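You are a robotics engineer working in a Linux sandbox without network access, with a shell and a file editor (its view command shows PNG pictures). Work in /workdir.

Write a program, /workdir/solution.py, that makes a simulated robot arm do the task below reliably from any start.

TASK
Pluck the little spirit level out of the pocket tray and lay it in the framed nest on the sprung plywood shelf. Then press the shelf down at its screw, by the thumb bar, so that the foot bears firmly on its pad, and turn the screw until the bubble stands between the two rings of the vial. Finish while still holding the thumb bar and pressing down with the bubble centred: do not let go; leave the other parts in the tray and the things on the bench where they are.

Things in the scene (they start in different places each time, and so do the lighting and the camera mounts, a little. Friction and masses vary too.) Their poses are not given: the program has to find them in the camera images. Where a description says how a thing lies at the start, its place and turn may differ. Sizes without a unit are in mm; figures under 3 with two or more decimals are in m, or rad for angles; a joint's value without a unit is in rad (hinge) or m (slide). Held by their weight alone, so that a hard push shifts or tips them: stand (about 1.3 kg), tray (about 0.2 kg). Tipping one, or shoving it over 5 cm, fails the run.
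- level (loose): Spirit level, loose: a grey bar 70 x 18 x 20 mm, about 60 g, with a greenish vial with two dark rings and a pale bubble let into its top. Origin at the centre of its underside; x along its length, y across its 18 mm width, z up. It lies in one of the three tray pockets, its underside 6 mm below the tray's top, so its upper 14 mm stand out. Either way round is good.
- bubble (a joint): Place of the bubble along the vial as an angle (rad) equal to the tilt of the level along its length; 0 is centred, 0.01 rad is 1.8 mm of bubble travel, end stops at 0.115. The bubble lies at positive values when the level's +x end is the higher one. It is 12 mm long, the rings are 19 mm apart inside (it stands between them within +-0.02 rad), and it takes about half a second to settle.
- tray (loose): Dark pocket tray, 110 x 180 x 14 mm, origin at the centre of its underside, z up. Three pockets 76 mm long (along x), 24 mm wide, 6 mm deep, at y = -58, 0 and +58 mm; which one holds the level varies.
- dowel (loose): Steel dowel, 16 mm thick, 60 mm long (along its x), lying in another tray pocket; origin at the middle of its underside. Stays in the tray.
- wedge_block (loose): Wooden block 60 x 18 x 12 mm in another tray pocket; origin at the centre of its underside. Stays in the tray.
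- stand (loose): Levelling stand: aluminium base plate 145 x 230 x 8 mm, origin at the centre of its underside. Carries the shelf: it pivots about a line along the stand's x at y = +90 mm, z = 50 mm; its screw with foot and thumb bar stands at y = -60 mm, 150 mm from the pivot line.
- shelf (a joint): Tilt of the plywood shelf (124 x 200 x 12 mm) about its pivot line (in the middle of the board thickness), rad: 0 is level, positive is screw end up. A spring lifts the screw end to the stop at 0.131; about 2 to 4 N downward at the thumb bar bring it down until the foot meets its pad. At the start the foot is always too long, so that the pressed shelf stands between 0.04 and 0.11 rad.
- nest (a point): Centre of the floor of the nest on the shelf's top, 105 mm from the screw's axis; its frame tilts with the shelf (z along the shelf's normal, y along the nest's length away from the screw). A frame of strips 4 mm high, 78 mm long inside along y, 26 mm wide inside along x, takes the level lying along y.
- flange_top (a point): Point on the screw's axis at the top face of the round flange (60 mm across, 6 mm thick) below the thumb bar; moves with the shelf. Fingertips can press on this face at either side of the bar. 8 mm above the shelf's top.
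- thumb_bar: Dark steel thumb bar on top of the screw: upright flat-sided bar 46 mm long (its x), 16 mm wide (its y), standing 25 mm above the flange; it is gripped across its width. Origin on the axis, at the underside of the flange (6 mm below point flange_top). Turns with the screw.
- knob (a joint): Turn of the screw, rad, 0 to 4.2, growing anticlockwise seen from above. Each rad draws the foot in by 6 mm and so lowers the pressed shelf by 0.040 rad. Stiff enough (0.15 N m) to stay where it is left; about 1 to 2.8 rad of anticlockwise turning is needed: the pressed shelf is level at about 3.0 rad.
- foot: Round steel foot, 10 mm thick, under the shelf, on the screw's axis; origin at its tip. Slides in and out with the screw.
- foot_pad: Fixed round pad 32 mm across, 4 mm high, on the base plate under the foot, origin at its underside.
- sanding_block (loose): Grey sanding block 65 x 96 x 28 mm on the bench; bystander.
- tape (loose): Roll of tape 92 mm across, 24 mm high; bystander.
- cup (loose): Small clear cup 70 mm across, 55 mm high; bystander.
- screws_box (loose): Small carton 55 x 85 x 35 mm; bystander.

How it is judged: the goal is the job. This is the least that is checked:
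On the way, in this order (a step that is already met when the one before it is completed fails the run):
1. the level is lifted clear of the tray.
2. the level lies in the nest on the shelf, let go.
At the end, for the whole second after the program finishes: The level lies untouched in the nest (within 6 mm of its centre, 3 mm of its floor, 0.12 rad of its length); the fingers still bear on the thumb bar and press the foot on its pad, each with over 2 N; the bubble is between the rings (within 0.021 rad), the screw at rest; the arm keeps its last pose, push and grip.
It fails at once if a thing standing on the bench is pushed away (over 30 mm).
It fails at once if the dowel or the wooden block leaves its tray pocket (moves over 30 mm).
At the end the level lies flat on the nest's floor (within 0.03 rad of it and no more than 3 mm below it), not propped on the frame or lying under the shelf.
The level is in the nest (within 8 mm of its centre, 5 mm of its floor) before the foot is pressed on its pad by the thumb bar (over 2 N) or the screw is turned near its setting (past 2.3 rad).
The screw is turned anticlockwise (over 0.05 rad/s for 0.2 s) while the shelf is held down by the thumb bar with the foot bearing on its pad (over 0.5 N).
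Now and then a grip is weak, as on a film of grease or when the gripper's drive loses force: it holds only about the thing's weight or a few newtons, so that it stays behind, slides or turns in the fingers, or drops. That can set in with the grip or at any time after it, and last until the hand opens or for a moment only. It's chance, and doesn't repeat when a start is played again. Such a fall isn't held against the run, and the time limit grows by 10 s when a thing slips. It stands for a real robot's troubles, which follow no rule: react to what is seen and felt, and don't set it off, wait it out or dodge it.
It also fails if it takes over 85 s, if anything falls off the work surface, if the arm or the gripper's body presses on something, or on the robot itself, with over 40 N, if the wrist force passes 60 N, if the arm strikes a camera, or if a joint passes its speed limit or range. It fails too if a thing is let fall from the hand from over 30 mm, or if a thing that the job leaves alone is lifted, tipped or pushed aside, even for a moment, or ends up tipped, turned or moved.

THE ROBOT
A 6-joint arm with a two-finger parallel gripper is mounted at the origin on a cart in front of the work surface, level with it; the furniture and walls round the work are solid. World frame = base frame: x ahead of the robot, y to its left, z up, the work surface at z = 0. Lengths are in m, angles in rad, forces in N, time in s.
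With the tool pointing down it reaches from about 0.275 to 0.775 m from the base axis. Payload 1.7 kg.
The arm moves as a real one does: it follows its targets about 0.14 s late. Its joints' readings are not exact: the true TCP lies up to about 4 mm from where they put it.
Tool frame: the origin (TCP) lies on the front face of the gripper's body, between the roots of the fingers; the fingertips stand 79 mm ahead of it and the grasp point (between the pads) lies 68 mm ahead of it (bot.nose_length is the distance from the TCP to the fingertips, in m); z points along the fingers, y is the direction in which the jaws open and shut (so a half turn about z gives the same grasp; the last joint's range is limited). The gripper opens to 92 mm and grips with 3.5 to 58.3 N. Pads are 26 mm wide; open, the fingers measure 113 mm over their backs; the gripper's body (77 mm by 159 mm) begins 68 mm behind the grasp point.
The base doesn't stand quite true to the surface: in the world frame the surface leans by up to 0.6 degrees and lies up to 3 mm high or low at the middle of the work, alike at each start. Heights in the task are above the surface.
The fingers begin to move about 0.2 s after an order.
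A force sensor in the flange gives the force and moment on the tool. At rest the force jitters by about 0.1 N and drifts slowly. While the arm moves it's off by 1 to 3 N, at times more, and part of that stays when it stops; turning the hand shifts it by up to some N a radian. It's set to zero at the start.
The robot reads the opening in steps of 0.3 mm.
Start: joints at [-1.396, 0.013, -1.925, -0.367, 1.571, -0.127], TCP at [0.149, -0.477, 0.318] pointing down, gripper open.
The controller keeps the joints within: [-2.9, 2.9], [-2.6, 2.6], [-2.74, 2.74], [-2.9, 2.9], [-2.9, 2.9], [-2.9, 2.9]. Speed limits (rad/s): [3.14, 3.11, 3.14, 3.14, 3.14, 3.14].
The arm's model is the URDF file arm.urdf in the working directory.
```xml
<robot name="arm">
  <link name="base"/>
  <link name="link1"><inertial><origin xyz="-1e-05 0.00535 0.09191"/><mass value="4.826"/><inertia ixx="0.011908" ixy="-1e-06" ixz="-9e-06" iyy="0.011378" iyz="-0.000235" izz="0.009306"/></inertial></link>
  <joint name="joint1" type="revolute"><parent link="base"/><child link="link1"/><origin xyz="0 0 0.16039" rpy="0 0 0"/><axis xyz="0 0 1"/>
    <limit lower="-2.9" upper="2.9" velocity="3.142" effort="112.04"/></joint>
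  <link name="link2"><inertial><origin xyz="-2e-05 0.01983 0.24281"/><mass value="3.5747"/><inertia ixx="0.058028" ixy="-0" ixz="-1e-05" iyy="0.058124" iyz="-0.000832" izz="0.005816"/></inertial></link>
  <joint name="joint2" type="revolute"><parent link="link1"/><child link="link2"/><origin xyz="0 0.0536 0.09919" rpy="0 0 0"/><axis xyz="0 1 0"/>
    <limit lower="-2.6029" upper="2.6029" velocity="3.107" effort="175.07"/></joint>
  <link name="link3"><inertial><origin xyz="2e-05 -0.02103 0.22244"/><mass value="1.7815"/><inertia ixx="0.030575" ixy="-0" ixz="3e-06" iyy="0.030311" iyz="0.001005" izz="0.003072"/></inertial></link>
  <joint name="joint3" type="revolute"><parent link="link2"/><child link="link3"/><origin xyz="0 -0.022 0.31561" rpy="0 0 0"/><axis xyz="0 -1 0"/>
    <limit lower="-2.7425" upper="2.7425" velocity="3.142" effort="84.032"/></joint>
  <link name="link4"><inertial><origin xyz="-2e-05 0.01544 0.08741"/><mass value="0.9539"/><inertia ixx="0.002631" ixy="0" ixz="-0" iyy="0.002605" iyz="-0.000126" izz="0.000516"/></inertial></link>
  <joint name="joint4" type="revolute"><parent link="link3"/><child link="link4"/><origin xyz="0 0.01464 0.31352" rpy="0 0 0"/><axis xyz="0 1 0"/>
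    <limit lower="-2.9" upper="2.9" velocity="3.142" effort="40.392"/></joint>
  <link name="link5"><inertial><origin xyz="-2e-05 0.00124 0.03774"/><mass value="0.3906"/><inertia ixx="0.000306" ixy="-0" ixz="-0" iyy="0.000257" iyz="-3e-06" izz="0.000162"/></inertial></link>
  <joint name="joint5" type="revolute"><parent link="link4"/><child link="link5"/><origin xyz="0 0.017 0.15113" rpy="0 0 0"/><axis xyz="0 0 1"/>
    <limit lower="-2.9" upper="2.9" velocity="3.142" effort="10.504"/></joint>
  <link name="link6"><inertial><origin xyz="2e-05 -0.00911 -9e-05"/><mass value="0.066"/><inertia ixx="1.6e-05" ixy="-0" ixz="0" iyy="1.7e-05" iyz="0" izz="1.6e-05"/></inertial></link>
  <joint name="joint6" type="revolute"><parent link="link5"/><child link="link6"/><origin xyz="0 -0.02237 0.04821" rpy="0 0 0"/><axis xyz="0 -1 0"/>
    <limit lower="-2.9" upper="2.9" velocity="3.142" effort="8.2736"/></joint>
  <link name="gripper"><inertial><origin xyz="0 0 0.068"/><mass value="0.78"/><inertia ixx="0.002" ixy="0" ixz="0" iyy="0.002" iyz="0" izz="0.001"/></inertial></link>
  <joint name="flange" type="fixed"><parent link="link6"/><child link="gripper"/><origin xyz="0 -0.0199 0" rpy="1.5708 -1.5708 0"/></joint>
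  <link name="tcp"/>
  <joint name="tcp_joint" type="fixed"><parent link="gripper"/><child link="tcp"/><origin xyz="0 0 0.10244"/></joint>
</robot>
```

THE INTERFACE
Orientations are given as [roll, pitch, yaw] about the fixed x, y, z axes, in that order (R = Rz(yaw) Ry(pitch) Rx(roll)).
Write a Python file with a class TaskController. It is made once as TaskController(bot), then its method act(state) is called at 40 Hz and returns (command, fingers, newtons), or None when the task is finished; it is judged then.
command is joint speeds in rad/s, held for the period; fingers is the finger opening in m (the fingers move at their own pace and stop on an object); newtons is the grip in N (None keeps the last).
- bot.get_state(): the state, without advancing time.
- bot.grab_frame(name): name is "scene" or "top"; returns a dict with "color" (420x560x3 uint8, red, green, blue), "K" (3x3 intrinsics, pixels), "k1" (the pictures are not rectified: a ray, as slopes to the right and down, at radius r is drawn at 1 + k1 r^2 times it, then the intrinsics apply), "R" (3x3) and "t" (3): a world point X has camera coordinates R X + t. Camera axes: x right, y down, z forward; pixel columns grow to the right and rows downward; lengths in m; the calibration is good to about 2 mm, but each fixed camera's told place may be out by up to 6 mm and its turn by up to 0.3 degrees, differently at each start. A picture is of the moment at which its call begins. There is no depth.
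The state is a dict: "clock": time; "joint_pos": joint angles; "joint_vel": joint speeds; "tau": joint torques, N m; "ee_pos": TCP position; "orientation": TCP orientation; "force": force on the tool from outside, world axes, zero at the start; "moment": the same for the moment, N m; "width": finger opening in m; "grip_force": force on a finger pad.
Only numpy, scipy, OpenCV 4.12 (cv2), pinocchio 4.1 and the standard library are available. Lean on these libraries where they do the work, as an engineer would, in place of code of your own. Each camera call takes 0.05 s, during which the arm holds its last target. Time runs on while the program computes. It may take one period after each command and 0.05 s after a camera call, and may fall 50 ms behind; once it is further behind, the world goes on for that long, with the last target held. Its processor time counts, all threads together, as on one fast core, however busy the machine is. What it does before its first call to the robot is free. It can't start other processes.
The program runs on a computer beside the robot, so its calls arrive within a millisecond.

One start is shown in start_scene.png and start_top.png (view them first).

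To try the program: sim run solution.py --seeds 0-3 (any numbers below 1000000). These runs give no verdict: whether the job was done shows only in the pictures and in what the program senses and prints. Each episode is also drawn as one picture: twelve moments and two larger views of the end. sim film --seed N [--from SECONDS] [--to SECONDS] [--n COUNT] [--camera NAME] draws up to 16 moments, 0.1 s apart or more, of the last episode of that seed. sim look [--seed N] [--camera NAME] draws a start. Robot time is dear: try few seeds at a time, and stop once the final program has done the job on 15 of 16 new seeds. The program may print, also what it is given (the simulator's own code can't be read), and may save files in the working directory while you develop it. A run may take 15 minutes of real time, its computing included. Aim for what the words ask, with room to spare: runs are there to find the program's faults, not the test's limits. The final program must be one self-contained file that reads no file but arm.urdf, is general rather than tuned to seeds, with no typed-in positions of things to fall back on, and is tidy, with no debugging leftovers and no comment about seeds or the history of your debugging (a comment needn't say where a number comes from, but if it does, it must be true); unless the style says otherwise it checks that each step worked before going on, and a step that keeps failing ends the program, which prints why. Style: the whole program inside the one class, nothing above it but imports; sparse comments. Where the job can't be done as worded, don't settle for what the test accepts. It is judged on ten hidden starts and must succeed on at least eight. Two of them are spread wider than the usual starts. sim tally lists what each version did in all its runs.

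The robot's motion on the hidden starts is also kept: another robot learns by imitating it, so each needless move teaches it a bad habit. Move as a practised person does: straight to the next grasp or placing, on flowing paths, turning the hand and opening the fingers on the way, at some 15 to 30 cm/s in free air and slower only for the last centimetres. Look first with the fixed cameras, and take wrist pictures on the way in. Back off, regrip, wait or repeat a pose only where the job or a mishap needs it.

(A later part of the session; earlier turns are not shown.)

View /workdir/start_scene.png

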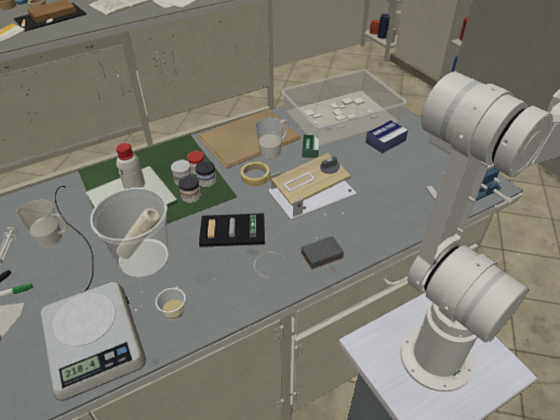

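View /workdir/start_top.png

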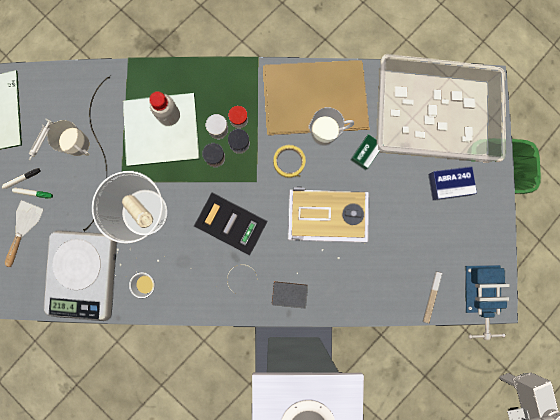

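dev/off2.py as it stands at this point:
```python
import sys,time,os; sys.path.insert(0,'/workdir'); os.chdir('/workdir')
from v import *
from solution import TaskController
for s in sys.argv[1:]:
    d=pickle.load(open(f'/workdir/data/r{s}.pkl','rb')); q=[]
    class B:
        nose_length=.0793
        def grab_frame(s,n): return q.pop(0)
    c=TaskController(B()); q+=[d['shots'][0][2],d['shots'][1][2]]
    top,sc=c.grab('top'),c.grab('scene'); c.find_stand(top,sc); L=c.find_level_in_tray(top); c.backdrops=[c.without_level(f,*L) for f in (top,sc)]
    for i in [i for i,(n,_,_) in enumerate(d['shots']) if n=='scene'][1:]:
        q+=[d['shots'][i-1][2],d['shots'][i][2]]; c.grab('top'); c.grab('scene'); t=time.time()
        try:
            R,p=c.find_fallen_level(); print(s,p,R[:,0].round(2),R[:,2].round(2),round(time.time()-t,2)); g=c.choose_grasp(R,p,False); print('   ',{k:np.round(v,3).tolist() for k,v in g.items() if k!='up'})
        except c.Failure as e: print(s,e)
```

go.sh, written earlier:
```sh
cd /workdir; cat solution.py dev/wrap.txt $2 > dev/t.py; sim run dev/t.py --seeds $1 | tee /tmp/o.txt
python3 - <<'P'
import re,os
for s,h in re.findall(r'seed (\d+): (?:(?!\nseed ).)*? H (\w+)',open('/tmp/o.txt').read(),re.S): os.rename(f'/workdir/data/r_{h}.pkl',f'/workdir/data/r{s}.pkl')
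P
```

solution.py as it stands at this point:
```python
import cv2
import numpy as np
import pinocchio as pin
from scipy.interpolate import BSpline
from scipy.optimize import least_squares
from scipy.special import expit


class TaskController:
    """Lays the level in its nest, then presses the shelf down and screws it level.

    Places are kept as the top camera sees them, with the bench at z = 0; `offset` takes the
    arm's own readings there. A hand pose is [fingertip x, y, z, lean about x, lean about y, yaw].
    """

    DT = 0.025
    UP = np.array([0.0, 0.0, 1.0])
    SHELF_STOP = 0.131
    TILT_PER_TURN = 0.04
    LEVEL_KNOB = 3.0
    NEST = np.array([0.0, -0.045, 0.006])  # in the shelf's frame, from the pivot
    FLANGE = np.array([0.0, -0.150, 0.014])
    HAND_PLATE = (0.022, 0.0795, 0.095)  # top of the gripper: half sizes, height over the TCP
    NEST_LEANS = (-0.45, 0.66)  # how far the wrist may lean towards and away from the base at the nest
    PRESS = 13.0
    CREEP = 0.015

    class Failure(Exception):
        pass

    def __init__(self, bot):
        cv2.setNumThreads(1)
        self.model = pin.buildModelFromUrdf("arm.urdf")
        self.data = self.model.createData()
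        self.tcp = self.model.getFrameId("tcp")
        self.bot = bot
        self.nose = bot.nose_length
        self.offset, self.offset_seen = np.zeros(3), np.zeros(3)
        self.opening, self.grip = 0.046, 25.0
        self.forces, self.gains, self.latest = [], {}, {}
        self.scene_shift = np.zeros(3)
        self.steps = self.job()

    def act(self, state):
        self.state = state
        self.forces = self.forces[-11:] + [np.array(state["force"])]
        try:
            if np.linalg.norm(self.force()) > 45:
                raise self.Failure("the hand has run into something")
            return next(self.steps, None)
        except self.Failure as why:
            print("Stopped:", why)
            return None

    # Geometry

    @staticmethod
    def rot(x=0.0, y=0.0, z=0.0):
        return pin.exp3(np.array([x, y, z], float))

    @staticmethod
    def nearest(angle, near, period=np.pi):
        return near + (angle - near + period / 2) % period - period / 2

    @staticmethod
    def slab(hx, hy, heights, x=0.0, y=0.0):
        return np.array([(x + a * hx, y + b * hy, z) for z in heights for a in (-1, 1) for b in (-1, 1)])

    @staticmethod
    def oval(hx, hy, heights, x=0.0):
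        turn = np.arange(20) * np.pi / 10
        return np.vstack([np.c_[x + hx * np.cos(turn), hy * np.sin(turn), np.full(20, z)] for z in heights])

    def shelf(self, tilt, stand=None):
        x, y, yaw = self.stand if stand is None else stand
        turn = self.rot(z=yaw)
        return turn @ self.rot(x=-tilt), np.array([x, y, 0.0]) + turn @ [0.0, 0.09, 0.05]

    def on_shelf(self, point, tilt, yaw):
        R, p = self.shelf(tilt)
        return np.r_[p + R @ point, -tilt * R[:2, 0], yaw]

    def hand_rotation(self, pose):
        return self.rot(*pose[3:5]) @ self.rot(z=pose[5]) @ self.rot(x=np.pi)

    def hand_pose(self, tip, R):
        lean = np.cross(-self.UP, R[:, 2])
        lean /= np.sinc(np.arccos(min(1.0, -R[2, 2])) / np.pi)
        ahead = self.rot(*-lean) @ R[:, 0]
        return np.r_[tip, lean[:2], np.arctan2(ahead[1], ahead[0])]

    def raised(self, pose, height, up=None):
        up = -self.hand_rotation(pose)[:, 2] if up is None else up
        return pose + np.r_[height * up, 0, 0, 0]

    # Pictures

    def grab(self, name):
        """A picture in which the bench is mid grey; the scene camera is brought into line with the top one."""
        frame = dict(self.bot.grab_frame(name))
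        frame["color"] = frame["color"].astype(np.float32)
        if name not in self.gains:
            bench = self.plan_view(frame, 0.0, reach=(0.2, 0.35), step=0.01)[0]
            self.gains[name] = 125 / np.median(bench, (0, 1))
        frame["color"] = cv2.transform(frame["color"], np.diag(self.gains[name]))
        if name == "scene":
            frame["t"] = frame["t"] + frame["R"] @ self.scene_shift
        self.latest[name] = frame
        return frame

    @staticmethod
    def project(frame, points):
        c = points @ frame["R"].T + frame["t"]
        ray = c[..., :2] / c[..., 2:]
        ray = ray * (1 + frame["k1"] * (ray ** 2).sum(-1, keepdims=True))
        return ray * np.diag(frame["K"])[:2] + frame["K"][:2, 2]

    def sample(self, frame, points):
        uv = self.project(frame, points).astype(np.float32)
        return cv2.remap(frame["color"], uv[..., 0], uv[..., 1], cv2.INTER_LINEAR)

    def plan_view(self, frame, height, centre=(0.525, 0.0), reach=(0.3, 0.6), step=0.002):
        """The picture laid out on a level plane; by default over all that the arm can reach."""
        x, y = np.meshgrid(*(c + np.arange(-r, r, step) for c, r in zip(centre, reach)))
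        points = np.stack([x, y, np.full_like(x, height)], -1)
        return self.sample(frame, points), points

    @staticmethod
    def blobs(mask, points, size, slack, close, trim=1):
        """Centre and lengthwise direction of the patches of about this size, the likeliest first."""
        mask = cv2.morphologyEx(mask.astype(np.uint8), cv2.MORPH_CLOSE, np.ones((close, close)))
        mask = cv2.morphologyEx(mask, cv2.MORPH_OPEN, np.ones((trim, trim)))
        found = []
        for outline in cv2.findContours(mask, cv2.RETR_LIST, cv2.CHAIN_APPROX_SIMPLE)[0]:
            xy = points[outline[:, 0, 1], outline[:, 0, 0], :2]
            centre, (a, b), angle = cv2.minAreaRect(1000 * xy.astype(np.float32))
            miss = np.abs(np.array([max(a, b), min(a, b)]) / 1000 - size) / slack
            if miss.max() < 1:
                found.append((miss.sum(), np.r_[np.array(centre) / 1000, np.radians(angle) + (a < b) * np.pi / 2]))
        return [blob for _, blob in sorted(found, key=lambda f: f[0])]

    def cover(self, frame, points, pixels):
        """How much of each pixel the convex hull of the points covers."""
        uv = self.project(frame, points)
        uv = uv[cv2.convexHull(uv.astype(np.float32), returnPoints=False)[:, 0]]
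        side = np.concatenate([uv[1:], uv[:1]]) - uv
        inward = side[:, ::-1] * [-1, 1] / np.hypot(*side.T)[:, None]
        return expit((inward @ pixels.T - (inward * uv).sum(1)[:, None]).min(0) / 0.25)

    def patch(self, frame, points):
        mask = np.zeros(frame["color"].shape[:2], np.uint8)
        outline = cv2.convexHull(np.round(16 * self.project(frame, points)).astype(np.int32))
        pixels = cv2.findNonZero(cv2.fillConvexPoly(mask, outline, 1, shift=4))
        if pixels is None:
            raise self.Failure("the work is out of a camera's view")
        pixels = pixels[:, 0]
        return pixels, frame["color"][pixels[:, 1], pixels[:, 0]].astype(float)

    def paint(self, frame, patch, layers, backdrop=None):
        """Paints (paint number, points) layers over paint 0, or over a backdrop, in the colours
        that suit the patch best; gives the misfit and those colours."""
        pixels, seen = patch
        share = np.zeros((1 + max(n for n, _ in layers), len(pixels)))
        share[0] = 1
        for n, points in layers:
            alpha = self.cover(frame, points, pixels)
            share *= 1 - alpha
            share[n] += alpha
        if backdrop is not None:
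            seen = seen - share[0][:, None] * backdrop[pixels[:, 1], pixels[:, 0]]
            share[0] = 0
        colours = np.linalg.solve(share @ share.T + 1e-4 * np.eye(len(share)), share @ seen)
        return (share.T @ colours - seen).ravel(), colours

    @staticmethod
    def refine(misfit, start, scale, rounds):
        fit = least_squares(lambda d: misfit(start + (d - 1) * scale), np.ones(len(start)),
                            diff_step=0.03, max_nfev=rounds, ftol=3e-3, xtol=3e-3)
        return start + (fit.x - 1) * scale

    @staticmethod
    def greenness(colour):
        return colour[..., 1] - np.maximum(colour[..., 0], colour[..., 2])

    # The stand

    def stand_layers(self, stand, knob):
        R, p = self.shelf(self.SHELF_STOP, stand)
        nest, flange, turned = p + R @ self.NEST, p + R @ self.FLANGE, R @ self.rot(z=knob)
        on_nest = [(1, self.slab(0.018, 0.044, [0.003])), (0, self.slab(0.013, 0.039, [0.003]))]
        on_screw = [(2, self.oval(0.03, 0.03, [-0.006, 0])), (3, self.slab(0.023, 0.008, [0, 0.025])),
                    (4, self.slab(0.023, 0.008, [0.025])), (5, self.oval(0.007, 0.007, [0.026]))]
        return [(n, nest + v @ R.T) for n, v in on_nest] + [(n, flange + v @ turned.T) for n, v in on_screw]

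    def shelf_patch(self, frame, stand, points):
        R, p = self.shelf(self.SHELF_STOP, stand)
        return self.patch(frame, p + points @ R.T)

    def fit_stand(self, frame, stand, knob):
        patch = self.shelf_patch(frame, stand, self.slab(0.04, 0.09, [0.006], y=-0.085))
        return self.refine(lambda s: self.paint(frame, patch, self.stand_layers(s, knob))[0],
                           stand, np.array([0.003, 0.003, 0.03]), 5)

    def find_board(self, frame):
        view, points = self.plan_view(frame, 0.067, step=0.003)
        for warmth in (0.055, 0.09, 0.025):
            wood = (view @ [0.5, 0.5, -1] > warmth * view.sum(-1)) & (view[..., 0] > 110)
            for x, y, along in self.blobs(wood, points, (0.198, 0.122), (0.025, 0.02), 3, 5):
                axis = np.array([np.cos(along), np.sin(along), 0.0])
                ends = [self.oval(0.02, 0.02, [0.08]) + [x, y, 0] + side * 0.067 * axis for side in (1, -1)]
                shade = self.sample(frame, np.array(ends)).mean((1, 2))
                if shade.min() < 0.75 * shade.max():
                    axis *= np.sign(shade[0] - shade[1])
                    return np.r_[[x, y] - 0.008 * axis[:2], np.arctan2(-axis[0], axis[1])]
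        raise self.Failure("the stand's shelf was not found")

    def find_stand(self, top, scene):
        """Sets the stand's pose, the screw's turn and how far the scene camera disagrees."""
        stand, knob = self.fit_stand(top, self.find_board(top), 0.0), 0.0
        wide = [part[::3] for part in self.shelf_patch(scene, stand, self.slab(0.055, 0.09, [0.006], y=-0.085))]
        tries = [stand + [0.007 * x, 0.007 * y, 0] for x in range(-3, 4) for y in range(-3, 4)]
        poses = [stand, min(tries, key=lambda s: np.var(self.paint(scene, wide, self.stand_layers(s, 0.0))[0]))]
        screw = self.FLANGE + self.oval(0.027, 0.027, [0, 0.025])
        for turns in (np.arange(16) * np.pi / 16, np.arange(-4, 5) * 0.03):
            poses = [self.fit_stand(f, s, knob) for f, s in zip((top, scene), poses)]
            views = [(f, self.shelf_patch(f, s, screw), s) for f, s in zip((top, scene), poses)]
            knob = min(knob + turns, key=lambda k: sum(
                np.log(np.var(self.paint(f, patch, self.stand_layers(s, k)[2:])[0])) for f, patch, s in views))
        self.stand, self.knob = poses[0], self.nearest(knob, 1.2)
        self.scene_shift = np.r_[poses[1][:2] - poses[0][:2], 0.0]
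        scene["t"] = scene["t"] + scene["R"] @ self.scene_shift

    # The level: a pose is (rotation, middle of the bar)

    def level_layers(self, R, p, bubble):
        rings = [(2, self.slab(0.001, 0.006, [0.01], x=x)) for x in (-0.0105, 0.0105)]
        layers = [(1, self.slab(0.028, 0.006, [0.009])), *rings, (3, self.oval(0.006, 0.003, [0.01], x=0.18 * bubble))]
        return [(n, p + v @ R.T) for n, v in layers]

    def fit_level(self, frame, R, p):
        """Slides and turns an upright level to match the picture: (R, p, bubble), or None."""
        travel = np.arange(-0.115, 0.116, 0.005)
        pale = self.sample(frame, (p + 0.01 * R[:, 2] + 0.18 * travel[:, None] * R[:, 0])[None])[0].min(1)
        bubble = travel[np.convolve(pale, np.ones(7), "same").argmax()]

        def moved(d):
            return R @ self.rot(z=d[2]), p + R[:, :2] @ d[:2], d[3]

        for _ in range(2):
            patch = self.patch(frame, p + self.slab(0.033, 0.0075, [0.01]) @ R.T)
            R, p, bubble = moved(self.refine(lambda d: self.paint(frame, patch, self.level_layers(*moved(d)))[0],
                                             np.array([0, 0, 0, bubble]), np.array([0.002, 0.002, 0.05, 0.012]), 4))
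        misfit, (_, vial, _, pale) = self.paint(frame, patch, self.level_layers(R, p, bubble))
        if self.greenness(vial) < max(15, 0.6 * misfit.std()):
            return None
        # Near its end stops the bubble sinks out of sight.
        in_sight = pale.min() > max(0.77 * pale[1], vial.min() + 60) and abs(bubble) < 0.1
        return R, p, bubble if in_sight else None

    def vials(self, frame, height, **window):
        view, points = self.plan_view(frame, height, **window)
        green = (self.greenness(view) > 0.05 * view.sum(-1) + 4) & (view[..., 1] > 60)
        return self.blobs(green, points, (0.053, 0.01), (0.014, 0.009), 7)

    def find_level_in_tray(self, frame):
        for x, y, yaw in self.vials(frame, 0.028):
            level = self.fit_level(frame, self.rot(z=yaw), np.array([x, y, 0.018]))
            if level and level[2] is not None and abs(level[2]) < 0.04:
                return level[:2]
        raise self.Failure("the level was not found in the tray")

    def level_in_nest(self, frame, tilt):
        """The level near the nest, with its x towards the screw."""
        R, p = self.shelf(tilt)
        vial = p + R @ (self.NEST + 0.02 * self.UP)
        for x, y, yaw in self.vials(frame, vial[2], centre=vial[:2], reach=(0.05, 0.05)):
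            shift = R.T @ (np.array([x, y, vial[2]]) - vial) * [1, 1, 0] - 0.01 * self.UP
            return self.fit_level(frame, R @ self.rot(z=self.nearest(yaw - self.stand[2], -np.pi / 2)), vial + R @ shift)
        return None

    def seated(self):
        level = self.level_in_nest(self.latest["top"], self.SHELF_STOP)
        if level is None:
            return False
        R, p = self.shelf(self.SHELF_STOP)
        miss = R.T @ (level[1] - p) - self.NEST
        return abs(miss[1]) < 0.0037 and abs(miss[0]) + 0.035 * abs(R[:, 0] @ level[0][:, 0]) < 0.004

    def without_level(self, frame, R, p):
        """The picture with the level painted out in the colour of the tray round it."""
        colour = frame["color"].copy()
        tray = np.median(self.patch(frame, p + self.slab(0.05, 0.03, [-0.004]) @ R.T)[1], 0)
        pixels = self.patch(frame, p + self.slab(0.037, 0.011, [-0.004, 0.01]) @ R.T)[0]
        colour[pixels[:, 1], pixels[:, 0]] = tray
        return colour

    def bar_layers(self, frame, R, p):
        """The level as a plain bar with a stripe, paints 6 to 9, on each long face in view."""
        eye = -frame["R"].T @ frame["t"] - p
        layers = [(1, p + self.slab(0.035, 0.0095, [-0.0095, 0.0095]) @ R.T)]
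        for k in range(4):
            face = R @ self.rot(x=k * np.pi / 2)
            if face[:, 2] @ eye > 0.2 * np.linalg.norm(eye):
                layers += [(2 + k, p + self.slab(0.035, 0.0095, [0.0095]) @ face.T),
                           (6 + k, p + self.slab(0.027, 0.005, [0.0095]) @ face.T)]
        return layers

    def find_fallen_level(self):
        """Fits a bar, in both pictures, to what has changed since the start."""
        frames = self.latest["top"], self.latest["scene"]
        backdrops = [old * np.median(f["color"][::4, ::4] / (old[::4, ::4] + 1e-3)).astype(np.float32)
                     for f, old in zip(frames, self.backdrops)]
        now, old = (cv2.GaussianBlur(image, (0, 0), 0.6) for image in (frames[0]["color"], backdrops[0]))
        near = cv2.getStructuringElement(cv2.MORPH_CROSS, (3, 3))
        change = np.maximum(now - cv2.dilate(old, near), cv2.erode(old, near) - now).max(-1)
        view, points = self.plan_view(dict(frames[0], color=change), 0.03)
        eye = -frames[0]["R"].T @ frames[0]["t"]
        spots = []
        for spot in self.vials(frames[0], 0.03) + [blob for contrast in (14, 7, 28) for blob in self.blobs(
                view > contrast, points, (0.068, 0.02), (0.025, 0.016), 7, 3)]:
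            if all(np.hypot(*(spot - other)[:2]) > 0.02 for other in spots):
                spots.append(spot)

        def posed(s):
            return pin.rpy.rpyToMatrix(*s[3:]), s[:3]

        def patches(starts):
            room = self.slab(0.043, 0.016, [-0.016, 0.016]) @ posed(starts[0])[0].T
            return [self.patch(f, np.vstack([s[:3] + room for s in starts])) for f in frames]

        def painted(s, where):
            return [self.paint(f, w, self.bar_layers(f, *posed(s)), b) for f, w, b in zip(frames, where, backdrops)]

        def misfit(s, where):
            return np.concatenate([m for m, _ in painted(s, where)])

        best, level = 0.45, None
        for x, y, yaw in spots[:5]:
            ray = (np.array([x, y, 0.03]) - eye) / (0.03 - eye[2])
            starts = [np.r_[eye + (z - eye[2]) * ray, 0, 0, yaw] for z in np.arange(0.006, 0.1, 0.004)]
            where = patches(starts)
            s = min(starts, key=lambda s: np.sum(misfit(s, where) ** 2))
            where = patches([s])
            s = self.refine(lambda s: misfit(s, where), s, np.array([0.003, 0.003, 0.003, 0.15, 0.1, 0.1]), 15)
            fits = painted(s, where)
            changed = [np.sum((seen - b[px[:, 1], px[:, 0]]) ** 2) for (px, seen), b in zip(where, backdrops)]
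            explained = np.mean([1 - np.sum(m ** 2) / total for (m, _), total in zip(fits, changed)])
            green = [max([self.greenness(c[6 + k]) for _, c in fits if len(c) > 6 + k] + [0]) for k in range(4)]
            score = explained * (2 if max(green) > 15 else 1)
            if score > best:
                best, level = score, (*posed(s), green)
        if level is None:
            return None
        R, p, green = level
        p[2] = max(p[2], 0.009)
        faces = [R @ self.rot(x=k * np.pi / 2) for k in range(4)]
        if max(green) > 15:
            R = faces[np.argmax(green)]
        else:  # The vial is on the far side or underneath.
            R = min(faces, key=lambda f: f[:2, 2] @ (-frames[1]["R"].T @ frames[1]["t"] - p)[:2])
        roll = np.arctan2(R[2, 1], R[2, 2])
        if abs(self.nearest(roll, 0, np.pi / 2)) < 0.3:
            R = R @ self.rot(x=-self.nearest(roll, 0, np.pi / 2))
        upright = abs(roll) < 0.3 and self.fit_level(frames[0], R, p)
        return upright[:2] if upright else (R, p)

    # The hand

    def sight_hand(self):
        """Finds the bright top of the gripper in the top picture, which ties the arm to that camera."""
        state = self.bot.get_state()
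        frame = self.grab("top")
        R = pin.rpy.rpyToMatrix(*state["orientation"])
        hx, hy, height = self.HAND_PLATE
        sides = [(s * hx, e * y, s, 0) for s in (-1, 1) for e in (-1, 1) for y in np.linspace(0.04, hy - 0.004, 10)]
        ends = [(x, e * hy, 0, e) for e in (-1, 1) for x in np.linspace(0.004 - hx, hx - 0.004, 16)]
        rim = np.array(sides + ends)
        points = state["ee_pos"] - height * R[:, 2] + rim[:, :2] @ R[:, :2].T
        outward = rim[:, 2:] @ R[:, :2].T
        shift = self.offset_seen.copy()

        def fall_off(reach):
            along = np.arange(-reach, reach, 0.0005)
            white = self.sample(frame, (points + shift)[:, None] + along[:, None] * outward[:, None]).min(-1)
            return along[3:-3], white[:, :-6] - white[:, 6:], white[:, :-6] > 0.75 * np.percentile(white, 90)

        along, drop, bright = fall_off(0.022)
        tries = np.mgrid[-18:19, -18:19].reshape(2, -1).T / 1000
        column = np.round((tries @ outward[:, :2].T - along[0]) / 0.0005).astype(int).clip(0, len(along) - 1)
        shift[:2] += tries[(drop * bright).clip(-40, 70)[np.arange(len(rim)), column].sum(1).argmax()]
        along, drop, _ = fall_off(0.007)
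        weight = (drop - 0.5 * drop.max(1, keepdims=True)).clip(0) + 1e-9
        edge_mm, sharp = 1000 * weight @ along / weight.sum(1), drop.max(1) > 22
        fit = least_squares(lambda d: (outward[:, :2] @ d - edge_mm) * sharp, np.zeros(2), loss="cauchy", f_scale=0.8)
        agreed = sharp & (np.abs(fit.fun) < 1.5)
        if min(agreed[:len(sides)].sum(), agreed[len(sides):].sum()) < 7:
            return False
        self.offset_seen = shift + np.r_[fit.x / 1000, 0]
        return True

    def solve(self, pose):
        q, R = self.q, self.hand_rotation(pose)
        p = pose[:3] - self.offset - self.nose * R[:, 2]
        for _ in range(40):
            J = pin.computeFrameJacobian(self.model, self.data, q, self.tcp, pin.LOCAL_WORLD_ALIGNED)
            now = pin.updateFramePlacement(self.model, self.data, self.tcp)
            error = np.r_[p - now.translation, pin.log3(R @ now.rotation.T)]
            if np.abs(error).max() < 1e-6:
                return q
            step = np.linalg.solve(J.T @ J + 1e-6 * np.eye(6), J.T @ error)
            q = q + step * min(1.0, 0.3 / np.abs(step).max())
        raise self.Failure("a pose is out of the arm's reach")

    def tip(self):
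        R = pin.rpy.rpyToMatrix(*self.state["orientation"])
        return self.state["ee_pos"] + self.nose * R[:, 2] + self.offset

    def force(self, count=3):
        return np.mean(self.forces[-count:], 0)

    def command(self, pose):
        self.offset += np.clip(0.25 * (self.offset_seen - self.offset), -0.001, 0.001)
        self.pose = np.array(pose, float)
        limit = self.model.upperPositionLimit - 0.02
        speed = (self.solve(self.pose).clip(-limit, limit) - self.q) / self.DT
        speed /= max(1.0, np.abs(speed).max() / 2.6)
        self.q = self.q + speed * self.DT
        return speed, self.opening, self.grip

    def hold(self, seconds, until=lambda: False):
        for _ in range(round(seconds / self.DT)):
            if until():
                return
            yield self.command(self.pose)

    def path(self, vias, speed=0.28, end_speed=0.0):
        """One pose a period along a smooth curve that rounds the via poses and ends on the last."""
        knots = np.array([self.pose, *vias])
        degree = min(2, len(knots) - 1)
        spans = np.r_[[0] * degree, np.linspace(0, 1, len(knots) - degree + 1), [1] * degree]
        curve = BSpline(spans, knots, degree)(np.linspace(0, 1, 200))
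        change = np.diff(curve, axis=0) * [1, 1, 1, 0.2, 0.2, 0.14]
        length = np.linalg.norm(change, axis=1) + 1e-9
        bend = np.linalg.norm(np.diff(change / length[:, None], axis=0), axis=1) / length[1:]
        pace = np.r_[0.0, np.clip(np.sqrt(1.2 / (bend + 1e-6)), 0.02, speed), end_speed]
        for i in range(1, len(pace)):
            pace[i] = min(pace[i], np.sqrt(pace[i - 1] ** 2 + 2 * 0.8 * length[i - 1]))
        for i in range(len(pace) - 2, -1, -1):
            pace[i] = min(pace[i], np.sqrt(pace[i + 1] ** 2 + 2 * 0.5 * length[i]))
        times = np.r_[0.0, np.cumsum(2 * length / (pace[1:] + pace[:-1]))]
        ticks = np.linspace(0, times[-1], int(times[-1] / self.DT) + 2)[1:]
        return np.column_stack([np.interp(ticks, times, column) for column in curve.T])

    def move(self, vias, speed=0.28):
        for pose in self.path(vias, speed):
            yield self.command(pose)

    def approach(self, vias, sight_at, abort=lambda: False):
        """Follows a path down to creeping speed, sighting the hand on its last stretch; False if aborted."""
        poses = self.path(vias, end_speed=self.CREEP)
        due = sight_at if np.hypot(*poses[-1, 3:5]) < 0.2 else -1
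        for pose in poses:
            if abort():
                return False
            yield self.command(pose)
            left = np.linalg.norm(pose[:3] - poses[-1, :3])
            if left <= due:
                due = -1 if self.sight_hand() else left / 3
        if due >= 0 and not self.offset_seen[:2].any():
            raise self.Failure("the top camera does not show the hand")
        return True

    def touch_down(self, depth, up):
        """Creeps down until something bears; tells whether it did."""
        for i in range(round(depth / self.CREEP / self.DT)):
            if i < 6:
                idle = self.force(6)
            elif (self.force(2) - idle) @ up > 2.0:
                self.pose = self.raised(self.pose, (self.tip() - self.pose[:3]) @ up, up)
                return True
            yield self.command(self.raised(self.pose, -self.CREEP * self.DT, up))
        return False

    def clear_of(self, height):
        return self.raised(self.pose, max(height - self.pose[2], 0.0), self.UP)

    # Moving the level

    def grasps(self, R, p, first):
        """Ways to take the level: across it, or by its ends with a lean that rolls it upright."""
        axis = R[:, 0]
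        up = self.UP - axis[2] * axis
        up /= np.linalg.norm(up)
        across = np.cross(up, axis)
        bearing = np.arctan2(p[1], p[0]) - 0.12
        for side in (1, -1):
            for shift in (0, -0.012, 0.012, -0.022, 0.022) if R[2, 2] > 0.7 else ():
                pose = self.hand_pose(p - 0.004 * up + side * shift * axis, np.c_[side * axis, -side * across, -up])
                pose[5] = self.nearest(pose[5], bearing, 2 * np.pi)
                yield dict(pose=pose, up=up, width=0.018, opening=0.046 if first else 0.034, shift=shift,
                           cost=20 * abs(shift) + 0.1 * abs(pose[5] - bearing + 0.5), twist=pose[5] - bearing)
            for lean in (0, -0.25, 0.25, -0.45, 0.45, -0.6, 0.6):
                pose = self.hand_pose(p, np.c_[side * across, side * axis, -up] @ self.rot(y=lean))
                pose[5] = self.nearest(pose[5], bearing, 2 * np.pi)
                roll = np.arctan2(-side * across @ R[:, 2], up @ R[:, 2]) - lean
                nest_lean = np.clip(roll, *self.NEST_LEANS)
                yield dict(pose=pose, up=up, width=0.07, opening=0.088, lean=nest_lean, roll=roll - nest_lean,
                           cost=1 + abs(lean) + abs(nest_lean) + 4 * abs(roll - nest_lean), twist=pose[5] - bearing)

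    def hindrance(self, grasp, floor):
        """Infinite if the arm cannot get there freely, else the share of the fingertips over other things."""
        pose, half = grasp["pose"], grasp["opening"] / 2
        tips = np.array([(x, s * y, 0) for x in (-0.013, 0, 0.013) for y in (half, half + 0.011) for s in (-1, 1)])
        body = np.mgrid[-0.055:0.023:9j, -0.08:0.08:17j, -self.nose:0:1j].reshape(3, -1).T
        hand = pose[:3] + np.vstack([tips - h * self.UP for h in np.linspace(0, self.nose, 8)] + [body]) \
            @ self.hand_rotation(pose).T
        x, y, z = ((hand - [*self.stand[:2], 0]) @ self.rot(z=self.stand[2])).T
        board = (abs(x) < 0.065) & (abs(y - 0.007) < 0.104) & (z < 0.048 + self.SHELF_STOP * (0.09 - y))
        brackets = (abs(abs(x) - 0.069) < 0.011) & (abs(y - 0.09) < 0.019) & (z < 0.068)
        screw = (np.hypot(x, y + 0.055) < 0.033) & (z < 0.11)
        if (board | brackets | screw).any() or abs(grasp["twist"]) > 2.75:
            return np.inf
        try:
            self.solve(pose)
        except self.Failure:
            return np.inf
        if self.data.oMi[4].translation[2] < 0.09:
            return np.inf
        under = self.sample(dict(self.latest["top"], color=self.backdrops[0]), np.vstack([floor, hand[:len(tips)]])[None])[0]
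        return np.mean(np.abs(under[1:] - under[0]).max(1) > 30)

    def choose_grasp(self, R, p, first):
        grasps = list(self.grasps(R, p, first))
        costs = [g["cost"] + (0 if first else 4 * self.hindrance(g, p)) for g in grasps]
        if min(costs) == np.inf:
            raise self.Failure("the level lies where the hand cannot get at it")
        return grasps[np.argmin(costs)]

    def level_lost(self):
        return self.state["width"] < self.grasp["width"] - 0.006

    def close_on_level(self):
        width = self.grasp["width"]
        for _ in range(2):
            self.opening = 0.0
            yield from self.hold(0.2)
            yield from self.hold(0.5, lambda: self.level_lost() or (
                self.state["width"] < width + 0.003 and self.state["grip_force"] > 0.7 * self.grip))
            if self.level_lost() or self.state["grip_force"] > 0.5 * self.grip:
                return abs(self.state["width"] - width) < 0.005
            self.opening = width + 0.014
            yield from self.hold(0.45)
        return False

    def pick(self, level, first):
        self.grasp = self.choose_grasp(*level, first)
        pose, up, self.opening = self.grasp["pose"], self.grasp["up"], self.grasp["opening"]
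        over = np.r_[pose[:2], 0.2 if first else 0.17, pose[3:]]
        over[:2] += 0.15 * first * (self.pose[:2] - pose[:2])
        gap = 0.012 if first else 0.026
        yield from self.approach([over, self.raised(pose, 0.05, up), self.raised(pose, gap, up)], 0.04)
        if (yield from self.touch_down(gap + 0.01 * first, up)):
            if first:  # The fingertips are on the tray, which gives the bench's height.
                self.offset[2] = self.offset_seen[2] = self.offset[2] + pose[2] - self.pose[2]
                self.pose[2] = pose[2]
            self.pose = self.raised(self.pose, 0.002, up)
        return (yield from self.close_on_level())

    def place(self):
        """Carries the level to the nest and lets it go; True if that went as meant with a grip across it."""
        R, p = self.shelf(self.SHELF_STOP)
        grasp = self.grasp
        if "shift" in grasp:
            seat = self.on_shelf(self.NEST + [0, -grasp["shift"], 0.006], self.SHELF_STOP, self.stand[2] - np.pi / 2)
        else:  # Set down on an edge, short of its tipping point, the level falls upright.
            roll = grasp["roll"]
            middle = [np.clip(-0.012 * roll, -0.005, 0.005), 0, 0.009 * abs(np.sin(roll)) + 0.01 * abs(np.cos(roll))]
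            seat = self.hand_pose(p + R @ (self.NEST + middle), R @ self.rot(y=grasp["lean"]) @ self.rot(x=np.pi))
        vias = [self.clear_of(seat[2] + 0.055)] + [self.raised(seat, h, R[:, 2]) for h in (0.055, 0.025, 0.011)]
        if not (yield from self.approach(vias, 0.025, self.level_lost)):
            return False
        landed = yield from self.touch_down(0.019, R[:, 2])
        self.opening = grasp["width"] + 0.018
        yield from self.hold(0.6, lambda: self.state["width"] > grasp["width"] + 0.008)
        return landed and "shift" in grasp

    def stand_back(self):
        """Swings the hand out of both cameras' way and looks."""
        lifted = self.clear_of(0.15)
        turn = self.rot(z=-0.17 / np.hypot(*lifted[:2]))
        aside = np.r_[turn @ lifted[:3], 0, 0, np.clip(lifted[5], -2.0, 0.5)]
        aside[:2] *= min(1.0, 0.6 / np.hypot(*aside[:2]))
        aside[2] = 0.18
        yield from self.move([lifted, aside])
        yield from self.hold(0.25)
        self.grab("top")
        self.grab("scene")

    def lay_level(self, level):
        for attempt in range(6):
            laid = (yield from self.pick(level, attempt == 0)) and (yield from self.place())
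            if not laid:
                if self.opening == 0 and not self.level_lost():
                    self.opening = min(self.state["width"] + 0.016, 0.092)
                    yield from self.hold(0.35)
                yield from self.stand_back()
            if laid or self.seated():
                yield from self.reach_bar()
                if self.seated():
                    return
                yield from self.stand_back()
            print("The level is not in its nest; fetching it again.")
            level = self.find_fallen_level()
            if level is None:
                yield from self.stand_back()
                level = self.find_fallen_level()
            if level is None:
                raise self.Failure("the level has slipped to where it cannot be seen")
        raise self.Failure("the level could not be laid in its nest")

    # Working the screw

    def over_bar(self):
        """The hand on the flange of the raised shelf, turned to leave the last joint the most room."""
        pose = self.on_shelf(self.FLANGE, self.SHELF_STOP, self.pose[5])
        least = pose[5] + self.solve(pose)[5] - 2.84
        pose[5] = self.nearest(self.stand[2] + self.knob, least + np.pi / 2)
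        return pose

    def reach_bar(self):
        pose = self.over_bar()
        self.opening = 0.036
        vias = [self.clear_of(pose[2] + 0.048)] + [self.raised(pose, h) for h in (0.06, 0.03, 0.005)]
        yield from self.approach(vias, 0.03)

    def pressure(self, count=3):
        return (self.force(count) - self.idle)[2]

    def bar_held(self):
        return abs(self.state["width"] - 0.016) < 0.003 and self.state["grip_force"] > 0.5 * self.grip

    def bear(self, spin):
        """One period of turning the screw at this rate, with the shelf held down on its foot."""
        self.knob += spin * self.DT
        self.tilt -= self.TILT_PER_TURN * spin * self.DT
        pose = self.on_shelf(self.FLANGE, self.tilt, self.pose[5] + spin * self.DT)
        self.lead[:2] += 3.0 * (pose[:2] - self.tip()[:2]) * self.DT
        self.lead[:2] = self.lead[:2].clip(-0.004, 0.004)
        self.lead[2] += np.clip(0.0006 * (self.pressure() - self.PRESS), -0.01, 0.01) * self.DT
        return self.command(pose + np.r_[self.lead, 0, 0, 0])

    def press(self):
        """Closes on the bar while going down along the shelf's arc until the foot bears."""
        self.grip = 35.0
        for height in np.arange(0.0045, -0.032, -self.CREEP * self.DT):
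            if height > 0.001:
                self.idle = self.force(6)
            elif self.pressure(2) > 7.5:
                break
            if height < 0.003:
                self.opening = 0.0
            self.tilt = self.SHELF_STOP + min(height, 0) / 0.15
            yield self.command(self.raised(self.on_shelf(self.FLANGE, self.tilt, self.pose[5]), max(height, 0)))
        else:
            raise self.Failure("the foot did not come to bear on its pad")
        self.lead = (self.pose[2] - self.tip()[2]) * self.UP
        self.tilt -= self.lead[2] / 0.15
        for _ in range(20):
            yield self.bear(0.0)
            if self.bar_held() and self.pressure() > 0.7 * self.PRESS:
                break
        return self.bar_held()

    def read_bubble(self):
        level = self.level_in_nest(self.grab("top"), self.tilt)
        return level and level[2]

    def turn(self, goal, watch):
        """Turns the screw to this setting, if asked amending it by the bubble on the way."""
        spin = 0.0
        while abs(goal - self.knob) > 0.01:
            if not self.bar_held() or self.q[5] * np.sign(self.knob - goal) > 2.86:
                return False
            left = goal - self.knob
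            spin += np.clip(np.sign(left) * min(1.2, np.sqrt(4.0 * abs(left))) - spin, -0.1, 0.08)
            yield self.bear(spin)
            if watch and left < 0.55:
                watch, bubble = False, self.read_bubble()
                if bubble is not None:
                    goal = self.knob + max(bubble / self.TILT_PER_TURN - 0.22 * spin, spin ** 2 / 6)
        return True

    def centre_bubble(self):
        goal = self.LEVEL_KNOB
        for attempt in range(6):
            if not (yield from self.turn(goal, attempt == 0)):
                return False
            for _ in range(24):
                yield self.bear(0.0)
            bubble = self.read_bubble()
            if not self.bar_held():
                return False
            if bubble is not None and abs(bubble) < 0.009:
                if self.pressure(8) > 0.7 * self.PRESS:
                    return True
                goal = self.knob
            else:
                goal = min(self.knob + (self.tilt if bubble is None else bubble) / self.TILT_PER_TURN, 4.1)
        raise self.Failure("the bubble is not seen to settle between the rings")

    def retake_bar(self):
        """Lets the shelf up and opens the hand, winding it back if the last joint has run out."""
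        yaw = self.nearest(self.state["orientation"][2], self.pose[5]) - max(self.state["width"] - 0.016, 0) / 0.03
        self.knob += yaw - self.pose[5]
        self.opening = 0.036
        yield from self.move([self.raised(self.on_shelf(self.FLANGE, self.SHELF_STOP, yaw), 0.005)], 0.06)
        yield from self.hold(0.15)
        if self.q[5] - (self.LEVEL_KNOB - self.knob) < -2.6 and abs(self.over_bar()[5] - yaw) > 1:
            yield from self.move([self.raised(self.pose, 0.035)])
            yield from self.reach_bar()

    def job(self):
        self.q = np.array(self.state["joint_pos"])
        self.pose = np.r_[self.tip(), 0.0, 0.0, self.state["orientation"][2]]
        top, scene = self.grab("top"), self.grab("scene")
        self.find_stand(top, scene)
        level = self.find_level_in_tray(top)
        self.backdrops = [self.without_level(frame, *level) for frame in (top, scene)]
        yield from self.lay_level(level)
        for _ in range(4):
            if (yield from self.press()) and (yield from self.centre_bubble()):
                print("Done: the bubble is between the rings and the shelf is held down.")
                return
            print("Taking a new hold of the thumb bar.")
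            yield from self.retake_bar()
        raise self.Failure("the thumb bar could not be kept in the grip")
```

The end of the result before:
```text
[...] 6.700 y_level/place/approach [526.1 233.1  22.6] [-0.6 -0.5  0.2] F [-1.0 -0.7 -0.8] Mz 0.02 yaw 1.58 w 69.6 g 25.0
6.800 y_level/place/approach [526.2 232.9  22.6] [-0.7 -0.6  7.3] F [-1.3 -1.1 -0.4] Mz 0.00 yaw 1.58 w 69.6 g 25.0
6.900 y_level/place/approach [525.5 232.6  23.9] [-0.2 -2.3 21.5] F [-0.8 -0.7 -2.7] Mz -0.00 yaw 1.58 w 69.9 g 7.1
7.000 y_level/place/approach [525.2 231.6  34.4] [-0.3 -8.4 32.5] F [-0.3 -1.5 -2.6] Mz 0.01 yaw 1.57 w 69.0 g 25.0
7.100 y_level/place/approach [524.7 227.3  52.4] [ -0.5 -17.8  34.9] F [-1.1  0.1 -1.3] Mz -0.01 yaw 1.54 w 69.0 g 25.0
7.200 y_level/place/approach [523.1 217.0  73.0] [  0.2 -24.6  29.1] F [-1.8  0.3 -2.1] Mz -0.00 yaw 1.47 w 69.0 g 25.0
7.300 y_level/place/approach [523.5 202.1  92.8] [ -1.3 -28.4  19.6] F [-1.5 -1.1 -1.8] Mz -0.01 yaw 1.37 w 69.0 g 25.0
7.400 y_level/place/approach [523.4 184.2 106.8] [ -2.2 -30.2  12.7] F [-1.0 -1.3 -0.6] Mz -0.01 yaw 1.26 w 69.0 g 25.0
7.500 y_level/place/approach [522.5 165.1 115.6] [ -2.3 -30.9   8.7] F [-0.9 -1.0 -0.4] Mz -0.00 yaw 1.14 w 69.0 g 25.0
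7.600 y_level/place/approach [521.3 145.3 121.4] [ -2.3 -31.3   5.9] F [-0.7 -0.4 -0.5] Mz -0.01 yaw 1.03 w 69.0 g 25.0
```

```bash
cd /workdir; python3 - <<'E'
s=open('solution.py').read()
def rep(a,b):
    global s
    assert s.count(a)==1,a
    s=s.replace(a,b)
rep('''        self.lead[:2] += 3.0 * (pose[:2] - self.tip()[:2]) * self.DT
        self.lead[:2] = self.lead[:2].clip(-0.004, 0.004)
''','''        self.lead[:2] += 0.2 * (0.6 * (pose[:2] - self.tip()[:2]) - self.lead[:2])  # The arm flexes under the push.
''')
rep("- 0.22 * spin","- 0.18 * spin")
rep("yield dict(pose=pose, up=up, width=0.018","yield dict(pose=pose, width=0.018")
rep("yield dict(pose=pose, up=up, width=0.07","yield dict(pose=pose, width=0.07")
rep('''        pose, up, self.opening = self.grasp["pose"], self.grasp["up"], self.grasp["opening"]
        over = np.r_[pose[:2], 0.2 if first else 0.17, pose[3:]]
''','''        pose, self.opening = self.grasp["pose"], self.grasp["opening"]
        up = -self.hand_rotation(pose)[:, 2]
        over = self.backed_off(pose, 0.2 if first else 0.17)
''')
rep("self.raised(pose, 0.05, up), self.raised(pose, gap, up)]","self.raised(pose, 0.05), self.raised(pose, gap)]")
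rep("self.pose = self.raised(self.pose, 0.002, up)","self.pose = self.raised(self.pose, 0.002)")
rep('''
    def clear_of(self, height):
        return self.raised(self.pose, max(height - self.pose[2], 0.0), self.UP)
''','')
rep('''    # Pictures
''','''    def backed_off(self, pose, z):
        """The pose drawn back along the fingers until the tips are at least this high."""
        return self.raised(pose, max(z - pose[2], 0.0) / -self.hand_rotation(pose)[2, 2])

    # Pictures
''')
s=s.replace("self.clear_of(","self.backed_off(self.pose, ")
rep("board = (abs(x) < 0.065) & (abs(y - 0.007) < 0.104) & (z < 0.048 + self.SHELF_STOP * (0.09 - y))",
    "board = (abs(x) < 0.065) & (abs(y - 0.007) < 0.104) & (abs(z - 0.044 - self.SHELF_STOP * (0.09 - y)) < 0.009)")
rep("np.linspace(0, self.nose, 8)","np.linspace(0, self.nose, 12)")
rep('''        vias = [self.backed_off(self.pose, seat[2] + 0.055)] + [self.raised(seat, h, R[:, 2]) for h in (0.055, 0.025, 0.011)]
''','''        lift = self.backed_off(self.pose, seat[2] + 0.055)
        vias = [lift] + [self.raised(seat, h, R[:, 2]) for h in (0.055, 0.025, 0.009)]
''')
rep("self.touch_down(0.019, R[:, 2])","self.touch_down(0.017, R[:, 2])")
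open('solution.py','w').write(s)
E
(cd dev; python3 off2.py 15)
cat > dev/bar.txt <<'E'

Logged = TaskController
class TaskController(Logged):
    t0=None; over=False; flipped=False
    def over_bar(s):
        p=Logged.over_bar(s)
        if MODE(s) and not s.flipped: s.flipped=True; p[5]+=np.pi; print('forced far branch')
        return p
    def act(s, st):
        r=Logged.act(s,st)
        if r and not MODE(s):
            if s.t0 is None and s.log[-1]['ph'].endswith('turn'): s.t0=st['clock']+.6; print('weak at',s.t0)
            if s.t0 and st['clock']>s.t0 and not s.over:
                if r[1]>0: s.over=True
                else: return r[0],r[1],3.5
        return r
def MODE(s): return s.stand[2]>0
E
bash dev/go.sh 15 dev/drop.txt | grep -v drawn; bash dev/go.sh 0-2 dev/bar.txt | grep -v drawn
```

```text
15 [0.5709 0.0104 0.009 ] [-0.11  0.99  0.02] [ 0.   -0.02  1.  ] 0.21
seed 15: ran (30.75 s, 0.25 s of it while the program computed)
  peaks (forces smoothed over 0.04 s; joint_speed as a share of its limit): {'wrist_N': 14.66, 'joint_speed': 0.63}
  printed:
    3.08 sight True [-1.2  0.4  0. ]
    drop at 5.4833
    7.23 nest none
    The level is not in its nest; fetching it again.
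    7.34 fallen [0.5695 0.0086 0.009 ] x [-0.1   0.99  0.04] z [ 0.   -0.04  1.  ]
    7.34 grasp {'pose': [0.57, 0.009, 0.009, 0.065, -0.245, 0.092], 'width': 0.07, 'opening': 0.088, 'lean': -0.25, 'roll': 0.0, 'cost': 1.5, 'twist': 0.197}
    15.44 nest [-1.8  1.4] yaw -0.005 bubble None tilt 0.131 knob 1.68
    16.77 sight True [ 2.2  1.2 -4. ]
    17.07 nest [-4.2  1.3] yaw -0.000 bubble None tilt 0.131 knob 1.68
    The level is not in its nest; fetching it again.
    18.68 fallen [ 0.6483 -0.0532  0.0721] x [ 0.31  0.94 -0.13] z [0.04 0.12 0.99]
    18.68 grasp {'pose': [0.648, -0.054, 0.068, -0.125, 0.04, -1.884], 'width': 0.018, 'opening': 0.034, 'shift': 0, 'cost': 0.118, 'twist': -1.682}
    20.18 sight True [ 2.6  1.4 -4. ]
    22.65 sight True [ 2.1  2.1 -4. ]
    25.73 sight True [ 2.6  1.8 -4. ]
    26.02 nest [-1.4 -0.2] yaw -0.001 bubble None tilt 0.131 knob 1.68
    28.18 nest [-0.9 -0.9] yaw 0.013 bubble 0.029 tilt 0.029 knob 2.49
    29.45 nest [-1.  -0.8] yaw 0.004 bubble -0.0028 tilt 0.009 knob 2.99
    Done: the bubble is between the rings and the shelf is held down.
    29.45 end maxF 15.6 F [-3.6 -4.2 13.1] w 0.0158 g 35.0 H 928907
1 run
seed 0: ran (17.19 s, 0.09 s of it while the program computed)
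  peaks (forces smoothed over 0.04 s; joint_speed as a share of its limit): {'wrist_N': 22.87, 'joint_speed': 0.39}
  printed:
    3.77 sight True [3.6 1.5 0. ]
    7.39 sight True [ 1.9 -0.1 -4.3]
    9.74 sight True [ 1.   0.2 -4.3]
    10.04 nest [-0.9  0.8] yaw -0.006 bubble None tilt 0.131 knob 0.56
    weak at 11.441699999999999
    Taking a new hold of the thumb bar.
    14.74 nest [-0.4  1.2] yaw -0.015 bubble 0.0238 tilt 0.029 knob 2.51
    15.89 nest [-0.4  1.4] yaw -0.018 bubble -0.0004 tilt 0.015 knob 2.88
    Done: the bubble is between the rings and the shelf is held down.
    15.89 end maxF 22.4 F [-4.6 -1.7 11.8] w 0.0158 g 35.0 H 9c8849
seed 1: ran (20.23 s, 0.08 s of it while the program computed)
  peaks (forces smoothed over 0.04 s; joint_speed as a share of its limit): {'wrist_N': 16.7, 'joint_speed': 0.64}
  printed:
    3.38 sight True [-4.9  6.5  0. ]
    6.51 sight True [-5.1  6.7 -4.1]
    forced far branch
    9.81 sight True [-4.6  6.4 -4.1]
    10.11 nest [ 0.3 -1.3] yaw -0.013 bubble None tilt 0.131 knob 1.18
    Taking a new hold of the thumb bar.
    15.63 sight True [-4.8  6.1 -4.1]
    17.88 nest [ 0.7 -1.2] yaw 0.028 bubble 0.0192 tilt 0.031 knob 2.49
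    18.93 nest [ 0.7 -0.9] yaw 0.024 bubble 0.0026 tilt 0.021 knob 2.75
    Done: the bubble is between the rings and the shelf is held down.
    18.93 end maxF 20.6 F [ 1.8 -0.1 13.3] w 0.0158 g 35.0 H c0dc99
seed 2: ran (16.43 s, 0.06 s of it while the program computed)
  peaks (forces smoothed over 0.04 s; joint_speed as a share of its limit): {'wrist_N': 17.81, 'joint_speed': 0.39}
  printed:
    3.31 sight True [2.9 1.  0. ]
    6.66 sight True [ 4.5  0.3 -4. ]
    8.98 sight True [ 3.8 -0.6 -4. ]
    9.28 nest [-1.4  0.1] yaw -0.012 bubble None tilt 0.131 knob 1.12
    weak at 10.8583
    Taking a new hold of the thumb bar.
    13.88 nest [-1.7  0.8] yaw -0.008 bubble 0.0279 tilt 0.037 knob 2.50
    15.13 nest [-1.7  1.2] yaw -0.000 bubble -0.001 tilt 0.018 knob 2.98
    Done: the bubble is between the rings and the shelf is held down.
    15.13 end maxF 20.4 F [-2.4 -4.7 13. ] w 0.0158 g 35.1 H 520ef6
3 run
Traceback (most recent call last):
  File "/workdir/dev/off2.py", line 14, in <module>
    R,p=c.find_fallen_level(); print(s,p,R[:,0].round(2),R[:,2].round(2),round(time.time()-t,2)); g=c.choose_grasp(R,p,False); print('   ',{k:np.round(v,3).tolist() for k,v in g.items() if k!='up'})
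                                                                                                    ~~~~~~~~~~~~~~^^^^^^^^^^^
  File "/workdir/solution.py", line 535, in choose_grasp
    costs = [g["cost"] + (0 if first else 4 * self.hindrance(g, p)) for g in grasps]
                                              ~~~~~~~~~~~~~~^^^^^^
  File "/workdir/solution.py", line 525, in hindrance
    self.solve(pose)
    ~~~~~~~~~~^^^^^^
  File "/workdir/solution.py", line 406, in solve
    q, R = self.q, self.hand_rotation(pose)
           ^^^^^^
AttributeError: 'TaskController' object has no attribute 'q'
```

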